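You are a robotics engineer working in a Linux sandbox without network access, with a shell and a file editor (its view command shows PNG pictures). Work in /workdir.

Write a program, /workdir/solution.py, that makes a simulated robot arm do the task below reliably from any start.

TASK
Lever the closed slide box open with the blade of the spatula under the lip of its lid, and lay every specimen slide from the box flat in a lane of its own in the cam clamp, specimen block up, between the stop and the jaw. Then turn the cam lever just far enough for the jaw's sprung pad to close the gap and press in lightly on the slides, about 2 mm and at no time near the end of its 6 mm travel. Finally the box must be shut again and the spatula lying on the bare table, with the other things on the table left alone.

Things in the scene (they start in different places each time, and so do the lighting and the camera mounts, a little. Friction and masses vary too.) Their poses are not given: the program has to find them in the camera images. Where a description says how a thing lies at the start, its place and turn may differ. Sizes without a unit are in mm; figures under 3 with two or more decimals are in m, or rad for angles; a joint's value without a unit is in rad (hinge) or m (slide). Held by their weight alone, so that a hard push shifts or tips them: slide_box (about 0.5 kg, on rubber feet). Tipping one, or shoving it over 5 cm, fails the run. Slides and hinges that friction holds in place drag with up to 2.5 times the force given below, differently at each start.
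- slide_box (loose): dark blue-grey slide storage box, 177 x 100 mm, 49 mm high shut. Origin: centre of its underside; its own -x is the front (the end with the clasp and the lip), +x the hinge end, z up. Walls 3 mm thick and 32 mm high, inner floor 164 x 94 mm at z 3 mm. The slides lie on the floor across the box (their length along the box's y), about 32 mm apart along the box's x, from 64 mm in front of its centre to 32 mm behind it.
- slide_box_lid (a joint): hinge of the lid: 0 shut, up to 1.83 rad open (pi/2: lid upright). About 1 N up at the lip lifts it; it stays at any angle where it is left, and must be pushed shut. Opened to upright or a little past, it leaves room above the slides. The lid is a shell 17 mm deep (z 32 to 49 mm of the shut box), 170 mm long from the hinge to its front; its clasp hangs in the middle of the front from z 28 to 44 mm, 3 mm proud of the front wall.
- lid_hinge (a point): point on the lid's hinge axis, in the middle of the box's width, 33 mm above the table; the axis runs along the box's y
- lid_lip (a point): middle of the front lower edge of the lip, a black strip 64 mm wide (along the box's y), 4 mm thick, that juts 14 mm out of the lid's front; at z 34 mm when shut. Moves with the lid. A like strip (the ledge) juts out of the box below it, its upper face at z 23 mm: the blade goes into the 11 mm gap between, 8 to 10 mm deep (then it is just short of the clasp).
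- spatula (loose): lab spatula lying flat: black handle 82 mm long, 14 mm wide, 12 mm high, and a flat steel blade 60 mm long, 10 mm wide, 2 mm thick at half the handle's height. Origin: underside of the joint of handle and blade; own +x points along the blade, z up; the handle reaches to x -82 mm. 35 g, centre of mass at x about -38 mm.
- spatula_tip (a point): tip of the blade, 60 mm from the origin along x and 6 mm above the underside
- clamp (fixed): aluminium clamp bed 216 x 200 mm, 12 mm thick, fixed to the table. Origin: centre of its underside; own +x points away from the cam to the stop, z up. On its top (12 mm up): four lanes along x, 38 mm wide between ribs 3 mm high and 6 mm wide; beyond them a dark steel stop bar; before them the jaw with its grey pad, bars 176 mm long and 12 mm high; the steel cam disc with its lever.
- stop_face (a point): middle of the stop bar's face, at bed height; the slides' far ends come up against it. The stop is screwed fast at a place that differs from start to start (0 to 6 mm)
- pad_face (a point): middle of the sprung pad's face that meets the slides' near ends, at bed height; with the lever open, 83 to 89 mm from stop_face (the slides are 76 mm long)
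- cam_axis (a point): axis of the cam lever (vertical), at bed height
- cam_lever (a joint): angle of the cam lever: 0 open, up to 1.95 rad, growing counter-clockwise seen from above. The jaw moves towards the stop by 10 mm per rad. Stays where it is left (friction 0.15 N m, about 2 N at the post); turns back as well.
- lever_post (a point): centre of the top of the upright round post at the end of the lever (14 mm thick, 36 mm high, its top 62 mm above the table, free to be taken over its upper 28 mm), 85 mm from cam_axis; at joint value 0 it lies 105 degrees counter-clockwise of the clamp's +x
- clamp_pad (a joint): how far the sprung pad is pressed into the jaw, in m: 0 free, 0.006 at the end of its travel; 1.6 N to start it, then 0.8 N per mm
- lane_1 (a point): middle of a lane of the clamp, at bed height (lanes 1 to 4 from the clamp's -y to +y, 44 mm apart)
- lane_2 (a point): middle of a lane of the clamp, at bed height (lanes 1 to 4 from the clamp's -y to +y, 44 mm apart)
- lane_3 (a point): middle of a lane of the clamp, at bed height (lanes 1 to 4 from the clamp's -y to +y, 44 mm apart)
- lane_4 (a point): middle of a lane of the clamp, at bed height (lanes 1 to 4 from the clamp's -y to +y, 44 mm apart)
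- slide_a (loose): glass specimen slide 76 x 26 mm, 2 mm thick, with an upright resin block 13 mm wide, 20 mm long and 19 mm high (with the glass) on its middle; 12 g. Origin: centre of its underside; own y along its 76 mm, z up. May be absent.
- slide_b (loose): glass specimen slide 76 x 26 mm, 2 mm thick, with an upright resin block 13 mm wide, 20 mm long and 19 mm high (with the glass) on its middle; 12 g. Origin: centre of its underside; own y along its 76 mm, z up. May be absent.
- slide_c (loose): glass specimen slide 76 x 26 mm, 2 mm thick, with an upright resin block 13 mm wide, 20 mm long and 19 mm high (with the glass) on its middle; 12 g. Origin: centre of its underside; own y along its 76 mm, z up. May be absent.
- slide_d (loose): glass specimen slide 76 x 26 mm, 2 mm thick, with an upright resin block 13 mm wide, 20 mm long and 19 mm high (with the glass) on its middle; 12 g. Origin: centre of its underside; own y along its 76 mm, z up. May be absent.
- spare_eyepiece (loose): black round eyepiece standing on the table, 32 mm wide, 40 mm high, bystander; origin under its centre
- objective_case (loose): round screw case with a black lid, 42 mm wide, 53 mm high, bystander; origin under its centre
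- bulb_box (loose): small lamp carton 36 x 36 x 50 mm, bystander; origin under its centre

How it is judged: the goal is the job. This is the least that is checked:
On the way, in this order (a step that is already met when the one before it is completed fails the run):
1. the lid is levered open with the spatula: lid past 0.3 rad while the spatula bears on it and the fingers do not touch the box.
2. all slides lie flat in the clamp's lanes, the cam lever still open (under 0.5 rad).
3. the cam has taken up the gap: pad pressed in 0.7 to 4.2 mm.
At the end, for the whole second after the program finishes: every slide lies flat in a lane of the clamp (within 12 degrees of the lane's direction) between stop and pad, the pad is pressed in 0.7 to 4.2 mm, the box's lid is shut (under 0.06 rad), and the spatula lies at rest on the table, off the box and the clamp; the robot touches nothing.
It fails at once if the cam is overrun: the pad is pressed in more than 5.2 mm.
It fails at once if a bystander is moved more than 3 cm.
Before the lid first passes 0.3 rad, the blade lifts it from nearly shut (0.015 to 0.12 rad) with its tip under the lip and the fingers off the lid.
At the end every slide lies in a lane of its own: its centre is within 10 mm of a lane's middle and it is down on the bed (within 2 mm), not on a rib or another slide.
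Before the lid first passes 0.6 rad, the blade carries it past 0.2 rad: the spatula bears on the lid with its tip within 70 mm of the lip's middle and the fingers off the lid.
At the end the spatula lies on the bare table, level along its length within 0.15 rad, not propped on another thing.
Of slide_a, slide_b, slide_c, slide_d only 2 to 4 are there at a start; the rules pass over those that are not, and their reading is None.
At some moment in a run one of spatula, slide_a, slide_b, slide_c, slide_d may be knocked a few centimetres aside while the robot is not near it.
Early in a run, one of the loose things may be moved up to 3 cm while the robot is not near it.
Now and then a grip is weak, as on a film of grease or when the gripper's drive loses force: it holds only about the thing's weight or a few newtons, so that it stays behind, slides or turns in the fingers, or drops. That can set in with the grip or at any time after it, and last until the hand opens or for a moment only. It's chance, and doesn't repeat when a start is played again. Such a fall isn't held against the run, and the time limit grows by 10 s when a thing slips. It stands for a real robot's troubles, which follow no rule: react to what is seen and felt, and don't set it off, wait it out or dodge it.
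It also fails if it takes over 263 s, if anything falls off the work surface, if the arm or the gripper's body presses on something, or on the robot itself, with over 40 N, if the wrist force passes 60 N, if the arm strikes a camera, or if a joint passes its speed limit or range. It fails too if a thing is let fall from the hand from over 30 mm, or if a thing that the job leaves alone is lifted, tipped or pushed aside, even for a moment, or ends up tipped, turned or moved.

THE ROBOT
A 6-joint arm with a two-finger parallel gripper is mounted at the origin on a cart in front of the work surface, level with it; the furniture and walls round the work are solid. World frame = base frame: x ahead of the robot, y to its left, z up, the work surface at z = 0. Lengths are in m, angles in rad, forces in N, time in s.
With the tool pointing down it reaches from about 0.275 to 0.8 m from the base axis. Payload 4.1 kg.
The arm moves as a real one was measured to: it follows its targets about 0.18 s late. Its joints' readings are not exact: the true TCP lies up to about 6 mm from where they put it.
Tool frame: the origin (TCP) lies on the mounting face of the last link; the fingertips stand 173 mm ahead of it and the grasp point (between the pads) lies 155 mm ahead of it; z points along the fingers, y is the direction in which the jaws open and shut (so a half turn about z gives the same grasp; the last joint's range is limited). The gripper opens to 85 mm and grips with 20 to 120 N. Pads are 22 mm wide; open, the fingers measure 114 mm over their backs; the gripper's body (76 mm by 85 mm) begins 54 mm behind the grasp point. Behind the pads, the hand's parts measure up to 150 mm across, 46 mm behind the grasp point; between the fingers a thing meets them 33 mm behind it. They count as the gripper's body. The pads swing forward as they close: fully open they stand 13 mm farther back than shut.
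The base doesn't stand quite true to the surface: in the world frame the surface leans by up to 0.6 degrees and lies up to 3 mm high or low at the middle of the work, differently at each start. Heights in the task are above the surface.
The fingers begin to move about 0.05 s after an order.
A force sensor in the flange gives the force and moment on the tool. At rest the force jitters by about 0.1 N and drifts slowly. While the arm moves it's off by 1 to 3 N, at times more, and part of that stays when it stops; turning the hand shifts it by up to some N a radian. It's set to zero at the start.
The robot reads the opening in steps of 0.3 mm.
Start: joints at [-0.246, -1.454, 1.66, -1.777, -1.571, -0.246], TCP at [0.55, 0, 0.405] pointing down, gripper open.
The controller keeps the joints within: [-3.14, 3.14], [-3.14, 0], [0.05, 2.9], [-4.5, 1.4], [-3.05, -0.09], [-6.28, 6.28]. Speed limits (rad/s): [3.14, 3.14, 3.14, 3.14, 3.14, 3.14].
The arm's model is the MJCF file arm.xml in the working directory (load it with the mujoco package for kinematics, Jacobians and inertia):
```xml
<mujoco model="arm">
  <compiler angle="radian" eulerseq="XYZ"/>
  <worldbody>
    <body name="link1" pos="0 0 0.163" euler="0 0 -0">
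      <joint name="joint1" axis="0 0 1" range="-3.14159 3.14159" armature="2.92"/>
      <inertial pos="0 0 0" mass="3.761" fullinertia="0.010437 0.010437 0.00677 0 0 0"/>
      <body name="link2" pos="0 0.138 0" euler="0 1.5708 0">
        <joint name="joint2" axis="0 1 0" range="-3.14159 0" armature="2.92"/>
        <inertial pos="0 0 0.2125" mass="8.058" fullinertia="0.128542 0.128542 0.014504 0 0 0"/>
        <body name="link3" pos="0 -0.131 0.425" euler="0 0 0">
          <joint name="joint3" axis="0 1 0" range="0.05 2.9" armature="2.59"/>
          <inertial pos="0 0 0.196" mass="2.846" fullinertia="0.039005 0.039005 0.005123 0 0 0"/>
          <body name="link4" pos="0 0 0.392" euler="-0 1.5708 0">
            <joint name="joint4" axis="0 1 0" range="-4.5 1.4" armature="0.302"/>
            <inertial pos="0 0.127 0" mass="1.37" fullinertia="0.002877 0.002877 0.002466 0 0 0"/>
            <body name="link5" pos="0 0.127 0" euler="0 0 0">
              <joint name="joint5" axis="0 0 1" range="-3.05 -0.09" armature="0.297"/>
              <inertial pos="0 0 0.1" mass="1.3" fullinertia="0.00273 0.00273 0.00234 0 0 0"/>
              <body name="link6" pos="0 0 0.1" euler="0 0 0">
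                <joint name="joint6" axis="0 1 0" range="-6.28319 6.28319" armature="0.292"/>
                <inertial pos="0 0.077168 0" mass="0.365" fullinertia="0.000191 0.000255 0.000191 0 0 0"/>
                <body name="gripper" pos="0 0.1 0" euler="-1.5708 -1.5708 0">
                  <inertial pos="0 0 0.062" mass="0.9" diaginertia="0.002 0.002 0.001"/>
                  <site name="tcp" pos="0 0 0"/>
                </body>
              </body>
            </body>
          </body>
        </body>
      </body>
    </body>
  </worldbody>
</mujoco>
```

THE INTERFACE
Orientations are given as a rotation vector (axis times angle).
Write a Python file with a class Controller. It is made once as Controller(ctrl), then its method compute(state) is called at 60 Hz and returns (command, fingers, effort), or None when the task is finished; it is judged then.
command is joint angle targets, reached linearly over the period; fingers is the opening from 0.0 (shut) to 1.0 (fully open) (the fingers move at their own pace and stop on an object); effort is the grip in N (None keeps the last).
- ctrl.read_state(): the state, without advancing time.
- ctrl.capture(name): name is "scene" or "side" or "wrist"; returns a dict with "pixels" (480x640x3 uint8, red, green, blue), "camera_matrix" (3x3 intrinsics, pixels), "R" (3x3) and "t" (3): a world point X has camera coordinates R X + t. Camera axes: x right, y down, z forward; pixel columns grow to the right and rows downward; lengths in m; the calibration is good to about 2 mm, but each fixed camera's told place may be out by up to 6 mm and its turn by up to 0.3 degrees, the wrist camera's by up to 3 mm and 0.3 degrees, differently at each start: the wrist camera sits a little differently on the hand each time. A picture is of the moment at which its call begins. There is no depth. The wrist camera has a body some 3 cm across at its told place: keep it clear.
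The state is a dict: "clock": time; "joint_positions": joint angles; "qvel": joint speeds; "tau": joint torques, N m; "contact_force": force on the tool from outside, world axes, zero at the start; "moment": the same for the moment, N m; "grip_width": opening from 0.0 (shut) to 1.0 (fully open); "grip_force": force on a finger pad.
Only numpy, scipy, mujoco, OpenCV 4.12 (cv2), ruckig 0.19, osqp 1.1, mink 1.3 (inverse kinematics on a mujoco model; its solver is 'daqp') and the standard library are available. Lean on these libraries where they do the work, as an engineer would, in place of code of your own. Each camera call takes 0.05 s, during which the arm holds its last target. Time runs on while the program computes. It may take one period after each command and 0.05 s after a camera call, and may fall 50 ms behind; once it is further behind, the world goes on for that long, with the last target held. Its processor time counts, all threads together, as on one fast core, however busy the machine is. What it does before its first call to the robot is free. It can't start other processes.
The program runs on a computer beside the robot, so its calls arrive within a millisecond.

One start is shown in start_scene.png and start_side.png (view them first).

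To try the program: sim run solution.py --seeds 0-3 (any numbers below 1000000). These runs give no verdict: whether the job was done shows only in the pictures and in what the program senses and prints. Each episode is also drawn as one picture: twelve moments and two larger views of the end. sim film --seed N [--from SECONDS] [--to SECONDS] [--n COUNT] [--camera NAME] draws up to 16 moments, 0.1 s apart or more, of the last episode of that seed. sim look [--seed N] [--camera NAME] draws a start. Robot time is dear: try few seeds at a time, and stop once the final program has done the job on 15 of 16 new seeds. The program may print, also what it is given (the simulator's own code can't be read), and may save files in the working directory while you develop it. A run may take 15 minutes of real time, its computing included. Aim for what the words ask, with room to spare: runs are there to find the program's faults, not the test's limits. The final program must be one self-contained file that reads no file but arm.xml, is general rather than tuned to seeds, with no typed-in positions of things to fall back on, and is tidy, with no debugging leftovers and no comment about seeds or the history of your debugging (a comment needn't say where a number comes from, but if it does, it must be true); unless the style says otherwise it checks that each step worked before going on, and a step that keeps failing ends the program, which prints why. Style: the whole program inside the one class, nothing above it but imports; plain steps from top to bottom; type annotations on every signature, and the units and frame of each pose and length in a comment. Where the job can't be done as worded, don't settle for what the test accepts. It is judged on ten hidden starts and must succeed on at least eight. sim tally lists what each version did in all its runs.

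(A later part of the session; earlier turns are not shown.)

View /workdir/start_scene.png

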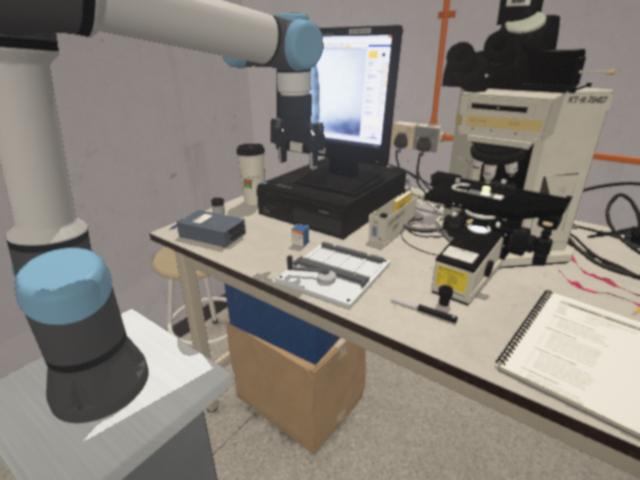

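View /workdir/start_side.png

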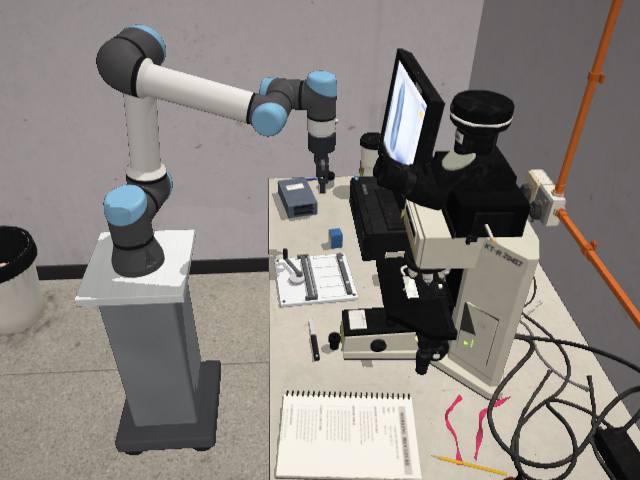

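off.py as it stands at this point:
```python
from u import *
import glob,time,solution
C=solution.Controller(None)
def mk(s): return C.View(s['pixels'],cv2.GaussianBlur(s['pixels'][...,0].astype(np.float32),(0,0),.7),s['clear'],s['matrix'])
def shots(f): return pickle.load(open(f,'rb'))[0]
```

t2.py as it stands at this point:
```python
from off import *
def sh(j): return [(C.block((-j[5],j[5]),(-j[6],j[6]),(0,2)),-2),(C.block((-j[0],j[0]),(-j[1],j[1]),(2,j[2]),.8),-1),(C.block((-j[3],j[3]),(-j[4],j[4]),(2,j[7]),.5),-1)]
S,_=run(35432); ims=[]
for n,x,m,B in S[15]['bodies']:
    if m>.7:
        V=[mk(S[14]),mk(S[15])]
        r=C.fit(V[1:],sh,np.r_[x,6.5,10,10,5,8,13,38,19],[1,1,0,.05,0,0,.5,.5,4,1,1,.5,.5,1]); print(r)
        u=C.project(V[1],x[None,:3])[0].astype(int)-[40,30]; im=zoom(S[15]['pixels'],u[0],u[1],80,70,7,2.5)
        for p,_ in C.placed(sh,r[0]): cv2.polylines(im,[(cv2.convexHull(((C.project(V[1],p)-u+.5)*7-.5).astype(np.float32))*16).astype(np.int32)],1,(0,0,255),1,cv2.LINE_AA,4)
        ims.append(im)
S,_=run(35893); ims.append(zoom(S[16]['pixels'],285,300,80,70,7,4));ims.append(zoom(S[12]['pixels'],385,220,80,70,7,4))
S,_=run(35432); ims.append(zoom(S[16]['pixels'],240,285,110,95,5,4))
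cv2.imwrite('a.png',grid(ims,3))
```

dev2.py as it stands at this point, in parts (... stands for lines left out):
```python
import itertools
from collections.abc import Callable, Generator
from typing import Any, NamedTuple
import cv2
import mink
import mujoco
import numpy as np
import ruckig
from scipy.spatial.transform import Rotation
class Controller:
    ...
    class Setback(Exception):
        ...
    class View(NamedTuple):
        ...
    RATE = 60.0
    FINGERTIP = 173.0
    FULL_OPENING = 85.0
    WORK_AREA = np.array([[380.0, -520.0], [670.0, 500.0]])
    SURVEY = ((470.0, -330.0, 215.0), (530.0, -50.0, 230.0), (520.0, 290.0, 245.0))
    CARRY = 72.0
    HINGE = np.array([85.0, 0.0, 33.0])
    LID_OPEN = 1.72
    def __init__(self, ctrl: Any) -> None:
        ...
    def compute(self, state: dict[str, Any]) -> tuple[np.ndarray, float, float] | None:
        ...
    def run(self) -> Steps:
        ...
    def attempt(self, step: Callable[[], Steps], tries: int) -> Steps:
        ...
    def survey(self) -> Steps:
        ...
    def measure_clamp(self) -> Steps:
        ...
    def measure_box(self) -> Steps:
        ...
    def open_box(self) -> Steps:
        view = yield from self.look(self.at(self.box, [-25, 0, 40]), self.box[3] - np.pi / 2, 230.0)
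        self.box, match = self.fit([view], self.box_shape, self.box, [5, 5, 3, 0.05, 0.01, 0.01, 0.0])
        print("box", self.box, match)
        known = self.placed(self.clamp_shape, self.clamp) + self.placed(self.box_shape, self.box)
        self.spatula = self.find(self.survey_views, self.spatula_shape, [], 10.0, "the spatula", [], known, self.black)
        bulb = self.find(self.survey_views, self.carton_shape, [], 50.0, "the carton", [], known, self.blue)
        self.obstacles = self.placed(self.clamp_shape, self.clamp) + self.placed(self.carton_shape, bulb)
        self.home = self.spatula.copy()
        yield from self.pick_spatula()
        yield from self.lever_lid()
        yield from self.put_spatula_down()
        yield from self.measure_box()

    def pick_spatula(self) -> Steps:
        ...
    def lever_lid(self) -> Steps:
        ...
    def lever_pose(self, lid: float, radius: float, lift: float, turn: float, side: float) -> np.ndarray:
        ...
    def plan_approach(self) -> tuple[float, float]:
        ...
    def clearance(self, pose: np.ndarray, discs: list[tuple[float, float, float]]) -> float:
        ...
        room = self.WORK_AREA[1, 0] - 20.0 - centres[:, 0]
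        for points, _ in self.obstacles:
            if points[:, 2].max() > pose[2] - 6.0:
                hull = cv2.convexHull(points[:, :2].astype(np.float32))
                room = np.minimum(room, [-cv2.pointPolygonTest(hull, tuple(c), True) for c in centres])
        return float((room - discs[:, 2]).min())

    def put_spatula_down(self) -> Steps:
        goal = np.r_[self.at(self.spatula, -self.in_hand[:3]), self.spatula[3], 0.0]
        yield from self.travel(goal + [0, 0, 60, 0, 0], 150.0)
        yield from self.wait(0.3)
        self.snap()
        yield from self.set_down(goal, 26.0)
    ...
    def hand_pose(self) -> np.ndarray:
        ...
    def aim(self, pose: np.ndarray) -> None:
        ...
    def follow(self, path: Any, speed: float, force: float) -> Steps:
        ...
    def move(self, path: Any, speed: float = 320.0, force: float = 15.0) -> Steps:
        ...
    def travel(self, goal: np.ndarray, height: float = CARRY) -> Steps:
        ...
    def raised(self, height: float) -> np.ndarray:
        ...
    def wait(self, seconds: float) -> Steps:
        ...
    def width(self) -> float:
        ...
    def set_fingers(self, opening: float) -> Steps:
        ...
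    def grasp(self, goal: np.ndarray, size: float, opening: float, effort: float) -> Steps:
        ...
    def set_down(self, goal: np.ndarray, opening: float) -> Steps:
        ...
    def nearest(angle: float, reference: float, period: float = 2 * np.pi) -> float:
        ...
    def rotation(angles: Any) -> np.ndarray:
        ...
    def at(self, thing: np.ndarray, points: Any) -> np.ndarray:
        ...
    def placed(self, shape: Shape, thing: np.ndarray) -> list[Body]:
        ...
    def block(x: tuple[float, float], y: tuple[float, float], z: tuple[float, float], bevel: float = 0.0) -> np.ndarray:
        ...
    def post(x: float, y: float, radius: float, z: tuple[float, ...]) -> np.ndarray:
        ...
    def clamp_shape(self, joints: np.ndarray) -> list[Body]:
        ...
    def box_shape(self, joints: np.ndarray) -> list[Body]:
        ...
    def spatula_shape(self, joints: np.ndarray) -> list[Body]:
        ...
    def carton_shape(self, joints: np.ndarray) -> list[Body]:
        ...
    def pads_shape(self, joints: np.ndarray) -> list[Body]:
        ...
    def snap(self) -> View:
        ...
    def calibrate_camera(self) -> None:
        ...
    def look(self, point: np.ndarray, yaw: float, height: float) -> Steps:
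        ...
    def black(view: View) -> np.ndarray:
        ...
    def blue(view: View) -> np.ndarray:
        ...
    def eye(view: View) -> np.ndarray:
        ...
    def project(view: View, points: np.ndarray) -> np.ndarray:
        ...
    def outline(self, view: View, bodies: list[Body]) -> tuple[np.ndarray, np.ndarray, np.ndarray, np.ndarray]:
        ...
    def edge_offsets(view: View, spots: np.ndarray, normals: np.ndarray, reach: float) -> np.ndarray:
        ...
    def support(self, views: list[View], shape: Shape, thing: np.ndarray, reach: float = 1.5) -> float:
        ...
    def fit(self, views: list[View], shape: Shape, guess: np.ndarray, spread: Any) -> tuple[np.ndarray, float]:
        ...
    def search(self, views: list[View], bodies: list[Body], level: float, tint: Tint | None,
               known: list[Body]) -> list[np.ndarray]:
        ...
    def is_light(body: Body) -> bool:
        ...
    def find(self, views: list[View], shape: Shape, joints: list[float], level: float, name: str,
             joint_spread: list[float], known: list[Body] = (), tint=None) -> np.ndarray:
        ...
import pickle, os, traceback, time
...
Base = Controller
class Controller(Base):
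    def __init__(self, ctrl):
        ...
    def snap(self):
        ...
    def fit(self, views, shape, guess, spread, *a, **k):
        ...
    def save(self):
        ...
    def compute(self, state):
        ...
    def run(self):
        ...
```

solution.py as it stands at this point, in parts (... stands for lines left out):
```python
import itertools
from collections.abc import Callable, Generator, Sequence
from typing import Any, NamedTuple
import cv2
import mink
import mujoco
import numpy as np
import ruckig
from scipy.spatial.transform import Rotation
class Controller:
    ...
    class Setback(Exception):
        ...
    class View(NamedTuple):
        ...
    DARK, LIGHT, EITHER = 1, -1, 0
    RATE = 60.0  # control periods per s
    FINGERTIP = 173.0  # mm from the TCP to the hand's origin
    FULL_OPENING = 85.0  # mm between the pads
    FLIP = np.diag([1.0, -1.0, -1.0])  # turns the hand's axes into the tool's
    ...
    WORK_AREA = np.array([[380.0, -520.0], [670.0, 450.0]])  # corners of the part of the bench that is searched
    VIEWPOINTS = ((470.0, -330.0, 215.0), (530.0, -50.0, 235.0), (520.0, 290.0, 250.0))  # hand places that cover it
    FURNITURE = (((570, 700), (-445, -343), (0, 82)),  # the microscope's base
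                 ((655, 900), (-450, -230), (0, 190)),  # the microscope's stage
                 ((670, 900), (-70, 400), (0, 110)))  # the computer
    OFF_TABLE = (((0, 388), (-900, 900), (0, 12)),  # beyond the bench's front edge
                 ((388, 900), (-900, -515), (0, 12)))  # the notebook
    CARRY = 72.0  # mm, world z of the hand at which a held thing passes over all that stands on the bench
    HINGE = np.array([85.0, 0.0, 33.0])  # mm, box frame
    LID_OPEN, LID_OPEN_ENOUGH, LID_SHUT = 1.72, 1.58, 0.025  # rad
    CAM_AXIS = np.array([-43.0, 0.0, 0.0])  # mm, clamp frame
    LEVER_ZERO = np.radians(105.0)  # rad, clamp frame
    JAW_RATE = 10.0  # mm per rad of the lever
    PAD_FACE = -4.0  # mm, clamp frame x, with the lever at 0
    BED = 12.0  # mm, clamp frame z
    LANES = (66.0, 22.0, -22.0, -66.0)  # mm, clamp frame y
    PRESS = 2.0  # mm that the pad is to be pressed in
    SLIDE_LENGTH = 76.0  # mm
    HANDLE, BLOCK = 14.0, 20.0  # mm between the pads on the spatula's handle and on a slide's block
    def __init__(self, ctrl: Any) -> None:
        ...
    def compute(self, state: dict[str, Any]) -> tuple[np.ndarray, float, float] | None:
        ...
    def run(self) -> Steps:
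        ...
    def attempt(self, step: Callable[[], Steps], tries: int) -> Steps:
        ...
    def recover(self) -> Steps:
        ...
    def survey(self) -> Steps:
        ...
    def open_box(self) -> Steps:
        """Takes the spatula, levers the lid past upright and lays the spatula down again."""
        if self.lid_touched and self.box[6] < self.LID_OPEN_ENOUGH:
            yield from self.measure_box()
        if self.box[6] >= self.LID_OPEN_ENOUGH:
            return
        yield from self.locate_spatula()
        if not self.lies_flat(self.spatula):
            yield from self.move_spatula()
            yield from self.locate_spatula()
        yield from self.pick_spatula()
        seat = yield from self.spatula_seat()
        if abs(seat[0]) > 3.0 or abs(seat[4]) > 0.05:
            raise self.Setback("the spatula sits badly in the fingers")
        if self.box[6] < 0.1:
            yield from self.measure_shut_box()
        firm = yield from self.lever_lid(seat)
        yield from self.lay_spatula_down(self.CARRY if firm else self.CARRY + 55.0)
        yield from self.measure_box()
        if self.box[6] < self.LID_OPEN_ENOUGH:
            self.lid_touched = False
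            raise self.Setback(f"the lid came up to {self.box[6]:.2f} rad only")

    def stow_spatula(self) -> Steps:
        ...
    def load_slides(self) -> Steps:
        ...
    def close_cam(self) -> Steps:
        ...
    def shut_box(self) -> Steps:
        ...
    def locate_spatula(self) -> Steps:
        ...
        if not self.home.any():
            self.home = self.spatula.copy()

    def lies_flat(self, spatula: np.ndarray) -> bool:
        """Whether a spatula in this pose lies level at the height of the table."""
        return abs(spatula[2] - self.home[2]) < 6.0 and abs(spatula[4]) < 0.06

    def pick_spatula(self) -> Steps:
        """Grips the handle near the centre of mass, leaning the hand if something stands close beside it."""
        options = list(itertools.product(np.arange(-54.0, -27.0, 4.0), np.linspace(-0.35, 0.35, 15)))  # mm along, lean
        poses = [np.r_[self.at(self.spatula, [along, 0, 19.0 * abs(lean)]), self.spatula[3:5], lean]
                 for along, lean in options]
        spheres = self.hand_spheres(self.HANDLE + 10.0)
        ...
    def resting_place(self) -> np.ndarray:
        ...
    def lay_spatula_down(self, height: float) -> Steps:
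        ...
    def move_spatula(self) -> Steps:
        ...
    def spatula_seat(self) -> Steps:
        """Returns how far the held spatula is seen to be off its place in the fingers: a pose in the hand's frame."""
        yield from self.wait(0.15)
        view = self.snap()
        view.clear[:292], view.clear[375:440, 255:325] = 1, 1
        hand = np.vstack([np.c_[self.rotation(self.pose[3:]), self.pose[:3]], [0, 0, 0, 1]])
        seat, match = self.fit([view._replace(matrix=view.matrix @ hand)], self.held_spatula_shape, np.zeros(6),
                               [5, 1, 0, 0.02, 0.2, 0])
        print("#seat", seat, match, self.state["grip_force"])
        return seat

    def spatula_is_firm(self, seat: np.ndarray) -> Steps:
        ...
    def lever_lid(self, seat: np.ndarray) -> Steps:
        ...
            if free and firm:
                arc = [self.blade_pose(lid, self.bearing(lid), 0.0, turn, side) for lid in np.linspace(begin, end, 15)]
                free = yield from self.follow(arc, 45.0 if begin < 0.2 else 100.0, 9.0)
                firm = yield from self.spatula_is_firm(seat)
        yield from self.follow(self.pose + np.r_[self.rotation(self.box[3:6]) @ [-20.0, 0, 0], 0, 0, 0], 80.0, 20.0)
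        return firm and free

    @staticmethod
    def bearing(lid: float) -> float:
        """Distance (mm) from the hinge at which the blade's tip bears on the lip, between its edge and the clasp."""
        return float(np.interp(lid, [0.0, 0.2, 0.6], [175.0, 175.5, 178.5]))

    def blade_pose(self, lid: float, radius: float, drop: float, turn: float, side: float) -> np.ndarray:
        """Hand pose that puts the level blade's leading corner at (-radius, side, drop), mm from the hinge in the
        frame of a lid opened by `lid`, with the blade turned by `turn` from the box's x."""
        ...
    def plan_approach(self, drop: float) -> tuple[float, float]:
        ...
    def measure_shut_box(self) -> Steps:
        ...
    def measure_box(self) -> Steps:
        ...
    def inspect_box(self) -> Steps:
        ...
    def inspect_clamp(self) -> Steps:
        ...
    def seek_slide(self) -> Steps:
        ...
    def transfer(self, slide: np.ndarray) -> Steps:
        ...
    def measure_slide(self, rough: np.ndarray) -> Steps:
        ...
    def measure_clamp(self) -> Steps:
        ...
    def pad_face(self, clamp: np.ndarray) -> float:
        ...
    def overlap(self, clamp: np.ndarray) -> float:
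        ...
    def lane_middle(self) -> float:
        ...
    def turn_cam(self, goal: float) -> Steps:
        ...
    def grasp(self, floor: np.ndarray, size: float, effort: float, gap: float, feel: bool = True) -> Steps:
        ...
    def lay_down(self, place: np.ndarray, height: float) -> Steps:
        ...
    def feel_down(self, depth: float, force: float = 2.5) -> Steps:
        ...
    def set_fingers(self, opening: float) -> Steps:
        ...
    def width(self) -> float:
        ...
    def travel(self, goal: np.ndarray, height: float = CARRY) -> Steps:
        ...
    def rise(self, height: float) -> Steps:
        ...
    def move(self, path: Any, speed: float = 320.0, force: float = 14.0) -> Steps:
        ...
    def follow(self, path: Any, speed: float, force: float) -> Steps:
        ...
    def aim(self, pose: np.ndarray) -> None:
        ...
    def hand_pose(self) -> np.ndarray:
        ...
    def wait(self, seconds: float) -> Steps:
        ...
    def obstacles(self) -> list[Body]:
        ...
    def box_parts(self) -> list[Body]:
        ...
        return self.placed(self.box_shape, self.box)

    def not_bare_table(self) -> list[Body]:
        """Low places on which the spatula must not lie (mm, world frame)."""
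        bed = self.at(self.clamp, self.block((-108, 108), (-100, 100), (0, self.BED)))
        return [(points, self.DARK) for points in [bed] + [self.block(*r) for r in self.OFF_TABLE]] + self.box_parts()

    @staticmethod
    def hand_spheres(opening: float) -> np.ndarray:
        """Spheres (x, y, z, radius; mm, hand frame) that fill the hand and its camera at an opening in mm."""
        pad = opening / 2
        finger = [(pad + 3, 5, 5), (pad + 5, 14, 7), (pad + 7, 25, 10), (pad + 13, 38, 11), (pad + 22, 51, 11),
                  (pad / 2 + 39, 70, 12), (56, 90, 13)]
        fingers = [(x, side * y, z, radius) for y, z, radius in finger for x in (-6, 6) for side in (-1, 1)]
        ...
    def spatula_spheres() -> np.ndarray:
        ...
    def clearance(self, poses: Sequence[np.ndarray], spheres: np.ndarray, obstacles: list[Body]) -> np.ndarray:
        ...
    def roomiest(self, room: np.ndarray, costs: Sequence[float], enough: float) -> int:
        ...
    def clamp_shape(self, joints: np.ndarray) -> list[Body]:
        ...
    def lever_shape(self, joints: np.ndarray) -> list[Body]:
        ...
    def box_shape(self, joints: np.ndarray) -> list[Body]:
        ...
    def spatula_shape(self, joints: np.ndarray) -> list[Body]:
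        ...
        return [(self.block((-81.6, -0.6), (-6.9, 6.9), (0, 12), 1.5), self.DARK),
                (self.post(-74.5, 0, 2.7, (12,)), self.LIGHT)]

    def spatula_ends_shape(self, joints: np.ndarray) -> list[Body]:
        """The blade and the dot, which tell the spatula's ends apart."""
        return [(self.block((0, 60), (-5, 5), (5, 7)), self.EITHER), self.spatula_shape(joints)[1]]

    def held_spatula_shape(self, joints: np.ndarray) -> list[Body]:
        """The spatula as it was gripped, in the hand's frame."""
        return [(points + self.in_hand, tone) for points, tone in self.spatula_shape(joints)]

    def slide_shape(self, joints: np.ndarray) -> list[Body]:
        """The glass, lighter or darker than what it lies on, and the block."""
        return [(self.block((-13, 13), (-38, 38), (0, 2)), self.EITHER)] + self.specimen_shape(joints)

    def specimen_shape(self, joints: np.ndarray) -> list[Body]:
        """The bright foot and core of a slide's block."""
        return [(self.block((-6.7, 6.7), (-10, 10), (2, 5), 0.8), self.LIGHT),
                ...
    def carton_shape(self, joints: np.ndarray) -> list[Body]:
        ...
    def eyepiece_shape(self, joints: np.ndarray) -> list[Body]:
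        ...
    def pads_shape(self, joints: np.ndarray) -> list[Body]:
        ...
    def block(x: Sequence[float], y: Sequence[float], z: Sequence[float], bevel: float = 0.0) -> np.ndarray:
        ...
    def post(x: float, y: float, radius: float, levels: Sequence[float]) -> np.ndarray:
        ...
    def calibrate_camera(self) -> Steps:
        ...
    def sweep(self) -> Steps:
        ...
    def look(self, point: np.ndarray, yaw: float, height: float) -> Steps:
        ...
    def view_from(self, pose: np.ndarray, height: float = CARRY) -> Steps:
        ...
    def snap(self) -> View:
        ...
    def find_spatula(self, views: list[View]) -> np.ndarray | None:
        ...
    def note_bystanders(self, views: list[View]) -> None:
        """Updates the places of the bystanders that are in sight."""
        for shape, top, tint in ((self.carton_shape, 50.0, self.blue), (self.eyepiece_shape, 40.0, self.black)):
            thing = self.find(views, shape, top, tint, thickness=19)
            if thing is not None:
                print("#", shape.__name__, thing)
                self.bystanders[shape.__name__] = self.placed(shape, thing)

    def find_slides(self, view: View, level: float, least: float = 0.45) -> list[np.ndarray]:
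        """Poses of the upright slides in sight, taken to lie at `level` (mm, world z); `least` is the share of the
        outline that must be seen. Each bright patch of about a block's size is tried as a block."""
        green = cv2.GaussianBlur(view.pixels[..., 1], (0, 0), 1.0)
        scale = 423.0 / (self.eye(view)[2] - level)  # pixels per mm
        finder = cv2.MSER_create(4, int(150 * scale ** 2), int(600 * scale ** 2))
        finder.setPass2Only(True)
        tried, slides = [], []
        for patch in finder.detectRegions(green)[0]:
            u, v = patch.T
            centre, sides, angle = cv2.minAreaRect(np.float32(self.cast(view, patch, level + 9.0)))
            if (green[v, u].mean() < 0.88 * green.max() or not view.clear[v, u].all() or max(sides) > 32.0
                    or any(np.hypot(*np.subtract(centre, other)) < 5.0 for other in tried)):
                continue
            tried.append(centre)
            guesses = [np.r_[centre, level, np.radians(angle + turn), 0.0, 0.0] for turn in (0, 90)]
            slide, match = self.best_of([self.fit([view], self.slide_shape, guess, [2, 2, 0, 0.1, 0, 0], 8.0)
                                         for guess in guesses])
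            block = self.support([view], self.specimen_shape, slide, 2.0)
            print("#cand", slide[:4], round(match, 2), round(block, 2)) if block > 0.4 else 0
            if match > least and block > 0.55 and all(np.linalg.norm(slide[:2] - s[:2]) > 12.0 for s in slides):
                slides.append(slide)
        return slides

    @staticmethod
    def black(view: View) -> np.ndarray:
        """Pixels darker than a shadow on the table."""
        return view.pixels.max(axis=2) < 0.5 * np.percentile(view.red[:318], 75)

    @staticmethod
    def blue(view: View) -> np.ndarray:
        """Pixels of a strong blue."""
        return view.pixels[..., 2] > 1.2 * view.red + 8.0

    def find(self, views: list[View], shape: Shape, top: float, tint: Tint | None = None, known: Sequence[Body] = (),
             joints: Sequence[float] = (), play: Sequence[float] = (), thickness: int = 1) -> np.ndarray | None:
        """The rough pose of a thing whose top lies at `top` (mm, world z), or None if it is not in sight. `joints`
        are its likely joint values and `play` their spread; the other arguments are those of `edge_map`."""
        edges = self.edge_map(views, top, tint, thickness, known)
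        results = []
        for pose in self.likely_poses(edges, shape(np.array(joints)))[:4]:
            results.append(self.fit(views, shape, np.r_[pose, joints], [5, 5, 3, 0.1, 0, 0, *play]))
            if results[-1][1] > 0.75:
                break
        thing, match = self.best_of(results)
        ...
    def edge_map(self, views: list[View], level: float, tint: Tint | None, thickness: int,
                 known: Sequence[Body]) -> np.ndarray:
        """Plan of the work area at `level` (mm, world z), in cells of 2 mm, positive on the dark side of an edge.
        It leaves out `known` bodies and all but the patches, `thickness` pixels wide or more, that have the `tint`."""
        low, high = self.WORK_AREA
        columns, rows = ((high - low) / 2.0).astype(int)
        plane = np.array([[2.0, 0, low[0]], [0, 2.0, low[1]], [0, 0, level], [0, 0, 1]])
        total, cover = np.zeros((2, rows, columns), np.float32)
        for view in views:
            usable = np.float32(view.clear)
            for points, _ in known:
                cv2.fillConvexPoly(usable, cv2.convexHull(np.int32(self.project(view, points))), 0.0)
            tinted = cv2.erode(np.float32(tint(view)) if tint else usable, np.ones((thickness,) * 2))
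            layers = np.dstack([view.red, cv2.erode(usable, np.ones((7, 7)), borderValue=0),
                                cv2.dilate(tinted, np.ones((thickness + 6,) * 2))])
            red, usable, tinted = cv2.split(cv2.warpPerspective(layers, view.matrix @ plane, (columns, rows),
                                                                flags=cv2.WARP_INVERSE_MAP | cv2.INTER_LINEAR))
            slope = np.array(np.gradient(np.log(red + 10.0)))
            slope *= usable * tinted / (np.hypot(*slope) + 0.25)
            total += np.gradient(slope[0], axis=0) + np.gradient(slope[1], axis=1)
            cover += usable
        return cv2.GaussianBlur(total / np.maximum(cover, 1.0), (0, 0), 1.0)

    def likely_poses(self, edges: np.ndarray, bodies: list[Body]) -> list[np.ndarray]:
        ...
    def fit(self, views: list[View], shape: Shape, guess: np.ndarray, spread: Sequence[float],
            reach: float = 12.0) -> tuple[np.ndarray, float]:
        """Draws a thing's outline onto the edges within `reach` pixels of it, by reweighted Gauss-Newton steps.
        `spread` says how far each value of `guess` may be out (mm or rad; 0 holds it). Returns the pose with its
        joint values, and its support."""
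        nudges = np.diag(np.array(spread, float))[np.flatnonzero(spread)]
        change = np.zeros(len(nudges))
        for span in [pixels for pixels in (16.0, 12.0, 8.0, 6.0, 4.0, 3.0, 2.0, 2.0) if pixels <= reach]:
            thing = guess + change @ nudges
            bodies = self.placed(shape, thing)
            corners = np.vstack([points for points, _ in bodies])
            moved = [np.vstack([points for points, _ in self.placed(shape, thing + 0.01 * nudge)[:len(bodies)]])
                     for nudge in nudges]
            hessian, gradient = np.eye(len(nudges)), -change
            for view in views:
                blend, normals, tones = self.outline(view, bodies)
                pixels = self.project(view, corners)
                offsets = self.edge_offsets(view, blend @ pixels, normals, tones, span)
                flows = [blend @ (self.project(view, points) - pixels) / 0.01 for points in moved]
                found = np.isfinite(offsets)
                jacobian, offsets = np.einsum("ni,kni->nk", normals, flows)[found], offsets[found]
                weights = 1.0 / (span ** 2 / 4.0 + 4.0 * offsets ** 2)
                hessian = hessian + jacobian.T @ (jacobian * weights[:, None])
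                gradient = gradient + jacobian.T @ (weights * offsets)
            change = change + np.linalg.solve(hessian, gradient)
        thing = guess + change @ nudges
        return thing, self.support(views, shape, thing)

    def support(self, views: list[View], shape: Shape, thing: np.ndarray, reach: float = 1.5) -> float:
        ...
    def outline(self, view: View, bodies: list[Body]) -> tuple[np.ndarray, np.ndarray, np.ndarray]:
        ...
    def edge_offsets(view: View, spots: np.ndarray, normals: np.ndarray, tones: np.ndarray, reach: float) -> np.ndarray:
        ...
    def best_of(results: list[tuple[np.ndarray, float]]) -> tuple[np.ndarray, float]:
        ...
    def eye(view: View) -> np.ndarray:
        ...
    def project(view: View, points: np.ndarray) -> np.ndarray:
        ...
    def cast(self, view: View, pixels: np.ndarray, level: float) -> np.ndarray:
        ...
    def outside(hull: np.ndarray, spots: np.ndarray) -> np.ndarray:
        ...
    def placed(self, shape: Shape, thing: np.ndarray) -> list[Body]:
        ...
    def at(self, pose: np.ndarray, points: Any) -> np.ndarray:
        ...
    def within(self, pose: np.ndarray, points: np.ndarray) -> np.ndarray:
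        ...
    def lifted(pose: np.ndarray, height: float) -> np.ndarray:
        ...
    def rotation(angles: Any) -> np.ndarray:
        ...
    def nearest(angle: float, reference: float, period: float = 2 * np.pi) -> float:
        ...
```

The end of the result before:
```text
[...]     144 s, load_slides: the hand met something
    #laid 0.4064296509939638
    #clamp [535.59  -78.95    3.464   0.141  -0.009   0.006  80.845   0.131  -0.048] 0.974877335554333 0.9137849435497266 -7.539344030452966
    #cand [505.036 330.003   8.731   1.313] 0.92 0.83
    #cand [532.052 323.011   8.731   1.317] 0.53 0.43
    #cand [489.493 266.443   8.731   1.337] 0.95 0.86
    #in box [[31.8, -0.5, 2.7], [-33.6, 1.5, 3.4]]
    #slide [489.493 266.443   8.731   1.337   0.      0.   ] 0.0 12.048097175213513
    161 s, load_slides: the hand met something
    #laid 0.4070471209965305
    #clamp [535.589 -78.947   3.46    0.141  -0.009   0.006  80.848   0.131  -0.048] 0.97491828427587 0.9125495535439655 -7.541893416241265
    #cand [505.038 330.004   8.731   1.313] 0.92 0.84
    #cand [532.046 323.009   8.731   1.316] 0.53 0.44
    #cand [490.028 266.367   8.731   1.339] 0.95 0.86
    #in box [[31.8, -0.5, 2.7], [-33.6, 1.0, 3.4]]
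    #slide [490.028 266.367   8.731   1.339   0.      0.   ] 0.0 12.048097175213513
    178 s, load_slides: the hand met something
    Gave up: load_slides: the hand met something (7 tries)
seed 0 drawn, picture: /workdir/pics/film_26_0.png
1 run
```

```bash
cd /workdir; cat > t2.py <<'E'
from off import *
S,log=run(35432); print([(i,s['who']) for i,s in enumerate(S)][:30])
i=[i for i,s in enumerate(S) if s['who']=='measure_clamp'][1]; v=mk(S[i])
g=cv2.GaussianBlur(v.pixels[...,1],(0,0),1.); print(g.max())
for d in (1,2,4):
    f=cv2.MSER_create(d,200,1400); f.setPass2Only(True); print(d,[(len(p),p.mean(0).round(),g[p[:,1],p[:,0]].mean().round()) for p in f.detectRegions(g)[0] if g[p[:,1],p[:,0]].mean()>200])
ims=[zoom(v.pixels,150,100,320,240,2.5,2)]
for s in [s for s in S if s['who']=='spatula_seat'][1:3]:
    im=zoom(s['pixels'],220,190,140,250,3,.6); n,x,m,B=s['bodies'][0]
    for p,_ in B: cv2.polylines(im,[(cv2.convexHull(((C.project(mk(s),C.at(s['pose'],p))-[220,190]+.5)*3-.5).astype(np.float32))*16).astype(np.int32)],1,(0,0,255),1,cv2.LINE_AA,4)
    ims.append(im)
cv2.imwrite('a.png',np.hstack([cv2.copyMakeBorder(i,0,750-i.shape[0],0,0,0) for i in ims]))
E
python3 t2.py
```

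View /workdir/a.png

```text
[(0, 'calibrate_camera'), (1, 'sweep'), (2, 'sweep'), (3, 'sweep'), (4, 'measure_clamp'), (5, 'locate_spatula'), (6, 'locate_spatula'), (7, 'spatula_seat'), (8, 'locate_spatula'), (9, 'locate_spatula'), (10, 'spatula_seat'), (11, 'measure_shut_box'), (12, 'spatula_seat'), (13, 'spatula_seat'), (14, 'spatula_seat'), (15, 'spatula_seat'), (16, 'spatula_seat'), (17, 'measure_box'), (18, 'inspect_box'), (19, 'measure_clamp'), (20, 'inspect_box'), (21, 'measure_clamp'), (22, 'inspect_box'), (23, 'measure_clamp'), (24, 'inspect_box'), (25, 'measure_clamp'), (26, 'inspect_box'), (27, 'measure_clamp'), (28, 'inspect_box'), (29, 'measure_clamp')]
247
1 [(337, array([279., 278.]), np.float64(235.0)), (424, array([283., 252.]), np.float64(245.0)), (458, array([283., 252.]), np.float64(244.0)), (205, array([247., 245.]), np.float64(236.0)), (332, array([276., 223.]), np.float64(238.0)), (493, array([275., 223.]), np.float64(236.0)), (487, array([252.,  27.]), np.float64(231.0)), (1170, array([240.,  78.]), np.float64(232.0)), (217, array([242.,  99.]), np.float64(236.0)), (248, array([242.,  99.]), np.float64(236.0)), (716, array([243., 114.]), np.float64(232.0)), (1091, array([405., 274.]), np.float64(231.0)), (1241, array([454., 236.]), np.float64(231.0)), (207, array([354., 260.]), np.float64(214.0)), (213, array([354., 260.]), np.float64(213.0)), (214, array([354., 260.]), np.float64(212.0)), (219, array([354., 260.]), np.float64(211.0)), (231, array([354., 259.]), np.float64(209.0)), (240, array([354., 259.]), np.float64(207.0)), (244, array([354., 259.]), np.float64(206.0)), (263, array([354., 259.]), np.float64(202.0)), (270, array([355., 206.]), np.float64(228.0)), (287, array([355., 206.]), np.float64(228.0)), (306, array([355., 206.]), np.float64(227.0)), (329, array([355., 206.]), np.float64(226.0)), (357, array([355., 206.]), np.float64(224.0)), (367, array([355., 206.]), np.float64(224.0)), (377, array([355., 206.]), np.float64(223.0)),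 (428, array([355., 206.]), np.float64(219.0)), (439, array([355., 206.]), np.float64(218.0)), (446, array([355., 206.]), np.float64(217.0)), (476, array([355., 207.]), np.float64(214.0)), (492, array([355., 206.]), np.float64(213.0)), (509, array([355., 206.]), np.float64(211.0)), (518, array([355., 206.]), np.float64(210.0)), (536, array([355., 206.]), np.float64(208.0)), (563, array([355., 206.]), np.float64(205.0))]
2 [(454, array([283., 252.]), np.float64(244.0)), (226, array([242.,  99.]), np.float64(236.0)), (213, array([354., 260.]), np.float64(213.0)), (218, array([354., 259.]), np.float64(212.0)), (238, array([354., 259.]), np.float64(207.0)), (241, array([354., 259.]), np.float64(207.0)), (263, array([354., 259.]), np.float64(202.0)), (269, array([355., 206.]), np.float64(228.0)), (275, array([355., 206.]), np.float64(228.0)), (306, array([355., 206.]), np.float64(227.0)), (358, array([355., 206.]), np.float64(224.0)), (366, array([355., 206.]), np.float64(224.0)), (431, array([355., 206.]), np.float64(219.0)), (438, array([355., 206.]), np.float64(218.0)), (440, array([355., 206.]), np.float64(218.0)), (444, array([355., 206.]), np.float64(217.0)), (475, array([355., 207.]), np.float64(214.0)), (492, array([355., 206.]), np.float64(213.0)), (509, array([355., 206.]), np.float64(211.0)), (533, array([355., 206.]), np.float64(208.0)), (563, array([355., 206.]), np.float64(205.0))]
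4 [(203, array([354., 260.]), np.float64(214.0)), (213, array([354., 260.]), np.float64(213.0)), (220, array([354., 260.]), np.float64(211.0)), (240, array([354., 259.]), np.float64(207.0)), (244, array([354., 259.]), np.float64(206.0)), (260, array([354., 259.]), np.float64(203.0)), (264, array([354., 259.]), np.float64(202.0)), (275, array([355., 206.]), np.float64(228.0)), (305, array([355., 206.]), np.float64(227.0)), (309, array([355., 206.]), np.float64(227.0)), (362, array([355., 206.]), np.float64(224.0)), (440, array([355., 206.]), np.float64(218.0)), (452, array([355., 206.]), np.float64(217.0)), (465, array([355., 206.]), np.float64(215.0)), (490, array([355., 206.]), np.float64(213.0)), (495, array([355., 206.]), np.float64(212.0)), (518, array([355., 206.]), np.float64(210.0)), (527, array([355., 206.]), np.float64(209.0)), (538, array([355., 206.]), np.float64(208.0))]
```

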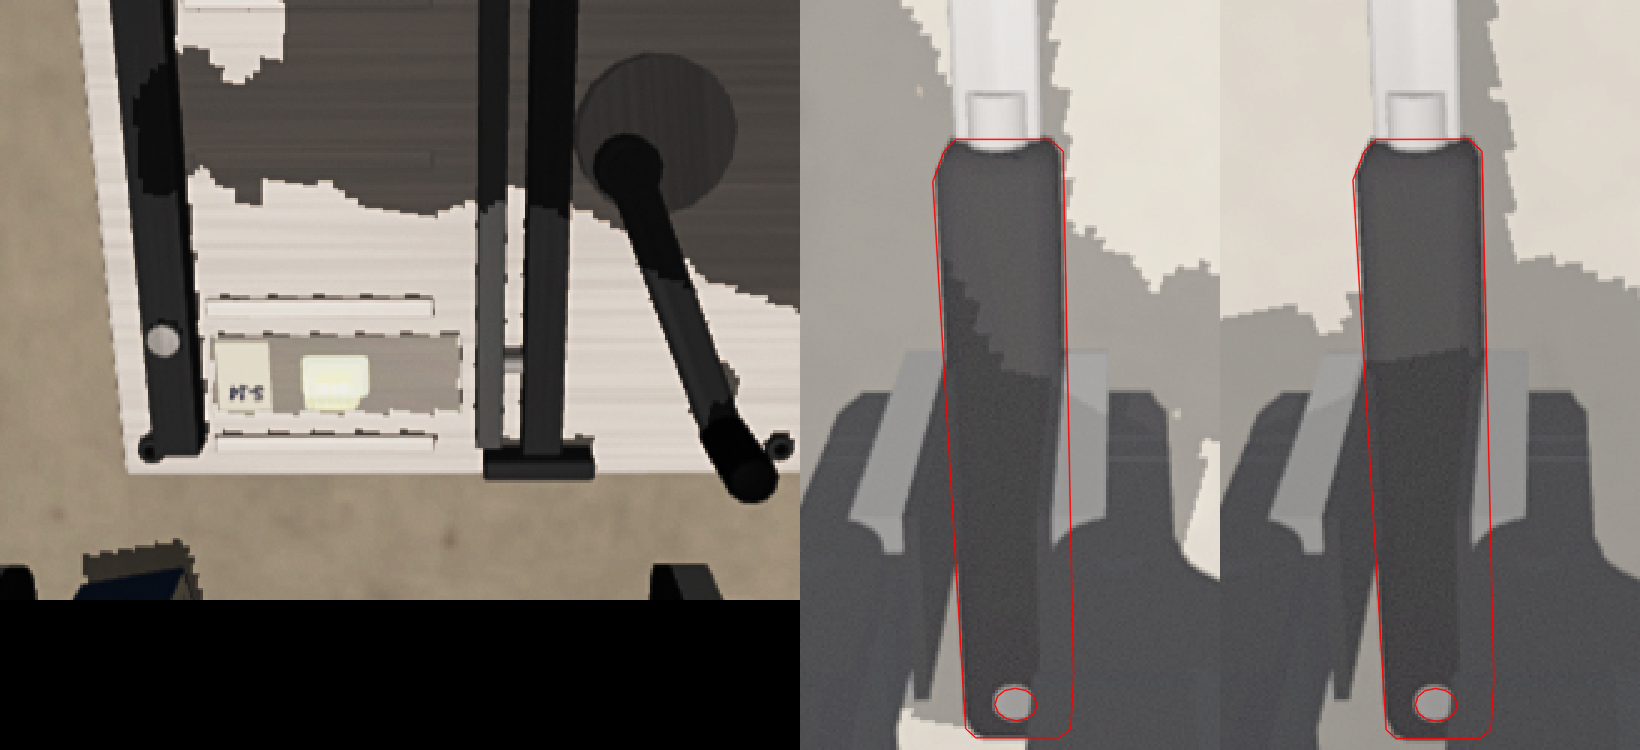

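```bash
cd /workdir; python3 - <<'E'
s=open('solution.py').read()
def rep(a,b,new):
    global s
    i=s.index(a); j=s.index(b,i); s=s[:i]+new+s[j:]
rep("    def find_slides(","    @staticmethod\n    def black",'''    def find_slides(self, view: View, level: float, least: float = 0.45) -> list[np.ndarray]:
        """Poses of the upright slides in sight, taken to lie at `level` (mm, world z); `least` is the share of the
        outline that must be seen."""
        slides = []
        for centre in self.bright_spots(view, level + 3.0)[:8]:
            guesses = [np.r_[centre, level, yaw, 0.0, 0.0] for yaw in np.arange(0.0, np.pi, np.pi / 20)]
            supports = [self.support([view], self.slide_shape, guess, 4.0) for guess in guesses]
            slide, match = self.best_of([self.fit([view], self.slide_shape, guesses[i], [2, 2, 0, 0.1, 0, 0], 6.0)
                                         for i in np.argsort(supports)[-2:]])
            block = self.support([view], self.specimen_shape, slide, 2.0)
            print("#cand", slide[:4], round(match, 2), round(block, 2))
            if match > least and block > 0.5 and all(np.linalg.norm(slide[:2] - s[:2]) > 12.0 for s in slides):
                slides.append(slide)
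        return slides

    def bright_spots(self, view: View, level: float) -> list[np.ndarray]:
        """Places (x, y; mm, world frame) at height `level` that look like a slide's block, the likeliest first:
        among the brightest in the picture, inside an evenly darker ring that would lie on the glass."""
        green, clear = cv2.split(self.plan(view, np.dstack([view.pixels[..., 1], view.clear]), level, 1.0))
        core = cv2.erode(green, np.ones((7, 7)))
        rows, columns = np.nonzero((core > 0.88 * core.max()) & (cv2.erode(clear, np.ones((13, 13))) > 0.5))
        circle = 12.0 * np.exp(2j * np.pi * np.arange(16) / 16)  # mm
        ring = np.pad(green, 12)[rows[:, None] + np.int32(12.5 + circle.imag), columns[:, None] + np.int32(12.5 + circle.real)]
        low, high = np.sort(ring, axis=1)[:, [3, 11]].T
        score = np.zeros_like(core)
        score[rows, columns] = np.maximum(core[rows, columns] - high - 0.5 * (high - low), 0.0)
        score = cv2.GaussianBlur(score, (0, 0), 2.0)
        peaks = np.nonzero((score == cv2.dilate(score, np.ones((21, 21)))) & (score > 2.0))
        print("#spots", np.sort(score[peaks])[::-1].round(0))
        return [self.WORK_AREA[0] + peak[::-1] for peak in sorted(zip(*peaks), key=score.__getitem__, reverse=True)]

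    def plan(self, view: View, layers: np.ndarray, level: float, cell: float) -> np.ndarray:
        """Layers of a picture redrawn as a plan of the work area at `level` (mm, world z), in cells of `cell` mm;
        columns run along the world's x and rows along its y."""
        low, high = self.WORK_AREA
        plane = np.array([[cell, 0, low[0]], [0, cell, low[1]], [0, 0, level], [0, 0, 1]])
        return cv2.warpPerspective(np.float32(layers), view.matrix @ plane, tuple(np.int32((high - low) / cell)),
                                   flags=cv2.WARP_INVERSE_MAP | cv2.INTER_LINEAR)

''')
rep("        low, high = self.WORK_AREA\n        columns, rows","        for view in views:\n            usable","        total, cover = 0.0, 0.0\n")
rep("            red, usable, tinted = cv2.split(","            slope = np.array","            red, usable, tinted = cv2.split(self.plan(view, layers, level, 2.0))\n")
rep("    def cast(","    @staticmethod\n    def outside","")
rep("    def held_spatula_shape","    def slide_shape",'''    def held_spatula_shape(self, joints: np.ndarray) -> list[Body]:
        """The dot and the handle's edge against the steel ferrule, as they were gripped, in the hand's frame."""
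        parts = [(self.block((-20, -1.2), (-3, 3), (10,)), self.DARK), self.spatula_shape(joints)[1]]
        return [(points + self.in_hand, tone) for points, tone in parts]

''')
s=s.replace("[5, 1, 0, 0.02, 0.2, 0])","[10, 0, 0, 0, 0.3, 0], 16.0)")
open('solution.py','w').write(s)
E
cp runs/35432.run runs/s0a.run
cat > t2.py <<'E'
from off import *
S,log=run('s0a')
for i in (18,19,20):
    t=time.time(); print(len(C.find_slides(mk(S[i]),8.7 if i!=19 else 15.6)),time.time()-t)
S1,_=run(35893)
for i in (15,16): print(len(C.find_slides(mk(S1[i]),3)))
for key,ih,who in (('s0a',[38,0,-1.2],('spatula_seat',)),(35971,[42,0,-1.2],('pick_spatula','lever_lid')),(35893,[34,0,-4],('pick_spatula','lever_lid','put_spatula_down'))):
  for s in run(key)[0]:
    if s['who'] in who and s['pose'][2]<78 or s['who'] in ('spatula_seat','lever_lid'):
        C.in_hand=np.array(ih); v=mk(s); v.clear[:]=0; v.clear[:292], v.clear[375:440, 255:325] = 1, 1
        hand=np.vstack([np.c_[C.rotation(s['pose'][3:]),s['pose'][:3]],[0,0,0,1]])
        print(key,round(s['t']),C.fit([v._replace(matrix=v.matrix@hand)],C.held_spatula_shape,np.zeros(6),[10,0,0,0,.3,0],16))
E
OMP_NUM_THREADS=1 python3 t2.py
```

```text
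#spots [51. 45. 13.  3.]
#cand [486.8259 266.8308   8.7      1.3284] 0.93 0.86
#cand [480.6567 236.6359   8.7      1.3551] 0.91 0.86
#cand [505.079  330.0104   8.7      1.313 ] 0.92 0.83
#cand [530.179  319.1678   8.7      1.8586] 0.29 0.47
3 0.12141251564025879
#spots [5. 4. 4. 4.]
#cand [455.5215 -48.0888  15.6      0.3079] 0.19 0.23
#cand [497.0477 -63.2601  15.6      2.4732] 0.24 0.3
#cand [610.286  -59.0861  15.6      0.7518] 0.18 0.18
#cand [565.7975  -8.6611  15.6      1.724 ] 0.71 0.75
1 0.1098318099975586
#spots [47. 35. 11.  3.]
#cand [486.7888 266.8674   8.7      1.3287] 0.93 0.86
#cand [561.4266 248.2948   8.7      2.8312] 0.14 0.12
#cand [505.0393 330.0258   8.7      1.3128] 0.92 0.83
#cand [530.9955 321.0943   8.7      2.8114] 0.33 0.3
2 0.11797428131103516
#spots [24. 16.  9.  8.]
#cand [566.0294 293.8563   3.       2.1478] 0.92 0.81
#cand [509.5869 273.2806   3.       0.6396] 0.21 0.24
#cand [563.9175 335.5142   3.       1.6943] 0.91 0.75
#cand [403.4917 319.2844   3.       0.1541] 0.18 0.18
2
#spots [11.  8.  8.  6.]
#cand [418.4158 251.526    3.       0.6185] 0.1 0.17
#cand [565.7698 293.8531   3.       2.1495] 0.88 0.77
#cand [409.6262 279.8778   3.       0.0174] 0.28 0.12
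#cand [590.2285 307.1235   3.       2.0699] 0.35 0.16
1
s0a 19 (array([2.1587, 0.    , 0.    , 0.    , 0.003 , 0.    ]), 0.3059495537724655)
s0a 32 (array([1.9075, 0.    , 0.    , 0.    , 0.0105, 0.    ]), 0.3219743312592514)
s0a 38 (array([1.2157, 0.    , 0.    , 0.    , 0.026 , 0.    ]), 0.30623296209536194)
s0a 41 (array([1.6519, 0.    , 0.    , 0.    , 0.0205, 0.    ]), 0.3041870452689663)
s0a 43 (array([1.4797, 0.    , 0.    , 0.    , 0.0181, 0.    ]), 0.3218933498021631)
s0a 44 (array([1.1741, 0.    , 0.    , 0.    , 0.0189, 0.    ]), 0.3035011038966022)
s0a 46 (array([0.9375, 0.    , 0.    , 0.    , 0.0192, 0.    ]), 0.3260228794906332)
35971 21 (array([1.9654, 0.    , 0.    , 0.    , 0.0218, 0.    ]), 0.2763216753407584)
35971 25 (array([1.614 , 0.    , 0.    , 0.    , 0.0315, 0.    ]), 0.31912812058058704)
35971 26 (array([1.6313, 0.    , 0.    , 0.    , 0.0306, 0.    ]), 0.35481693539080233)
35971 28 (array([1.9535, 0.    , 0.    , 0.    , 0.1042, 0.    ]), 0.26847287558311206)
35893 20 (array([0.4889, 0.    , 0.    , 0.    , 0.0541, 0.    ]), 0.14643211751534002)
35893 25 (array([1.1766, 0.    , 0.    , 0.    , 0.0065, 0.    ]), 0.12433404062981458)
35893 26 (array([0.3493, 0.    , 0.    , 0.    , 0.0543, 0.    ]), 0.1474179930290863)
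35893 27 (array([0.4881, 0.    , 0.    , 0.    , 0.0586, 0.    ]), 0.138811665621491)
35893 31 (array([0.2555, 0.    , 0.    , 0.    , 0.056 , 0.    ]), 0.1452203055589582)
35893 36 (array([1.2919, 0.    , 0.    , 0.    , 0.0059, 0.    ]), 0.12512611468113782)
```

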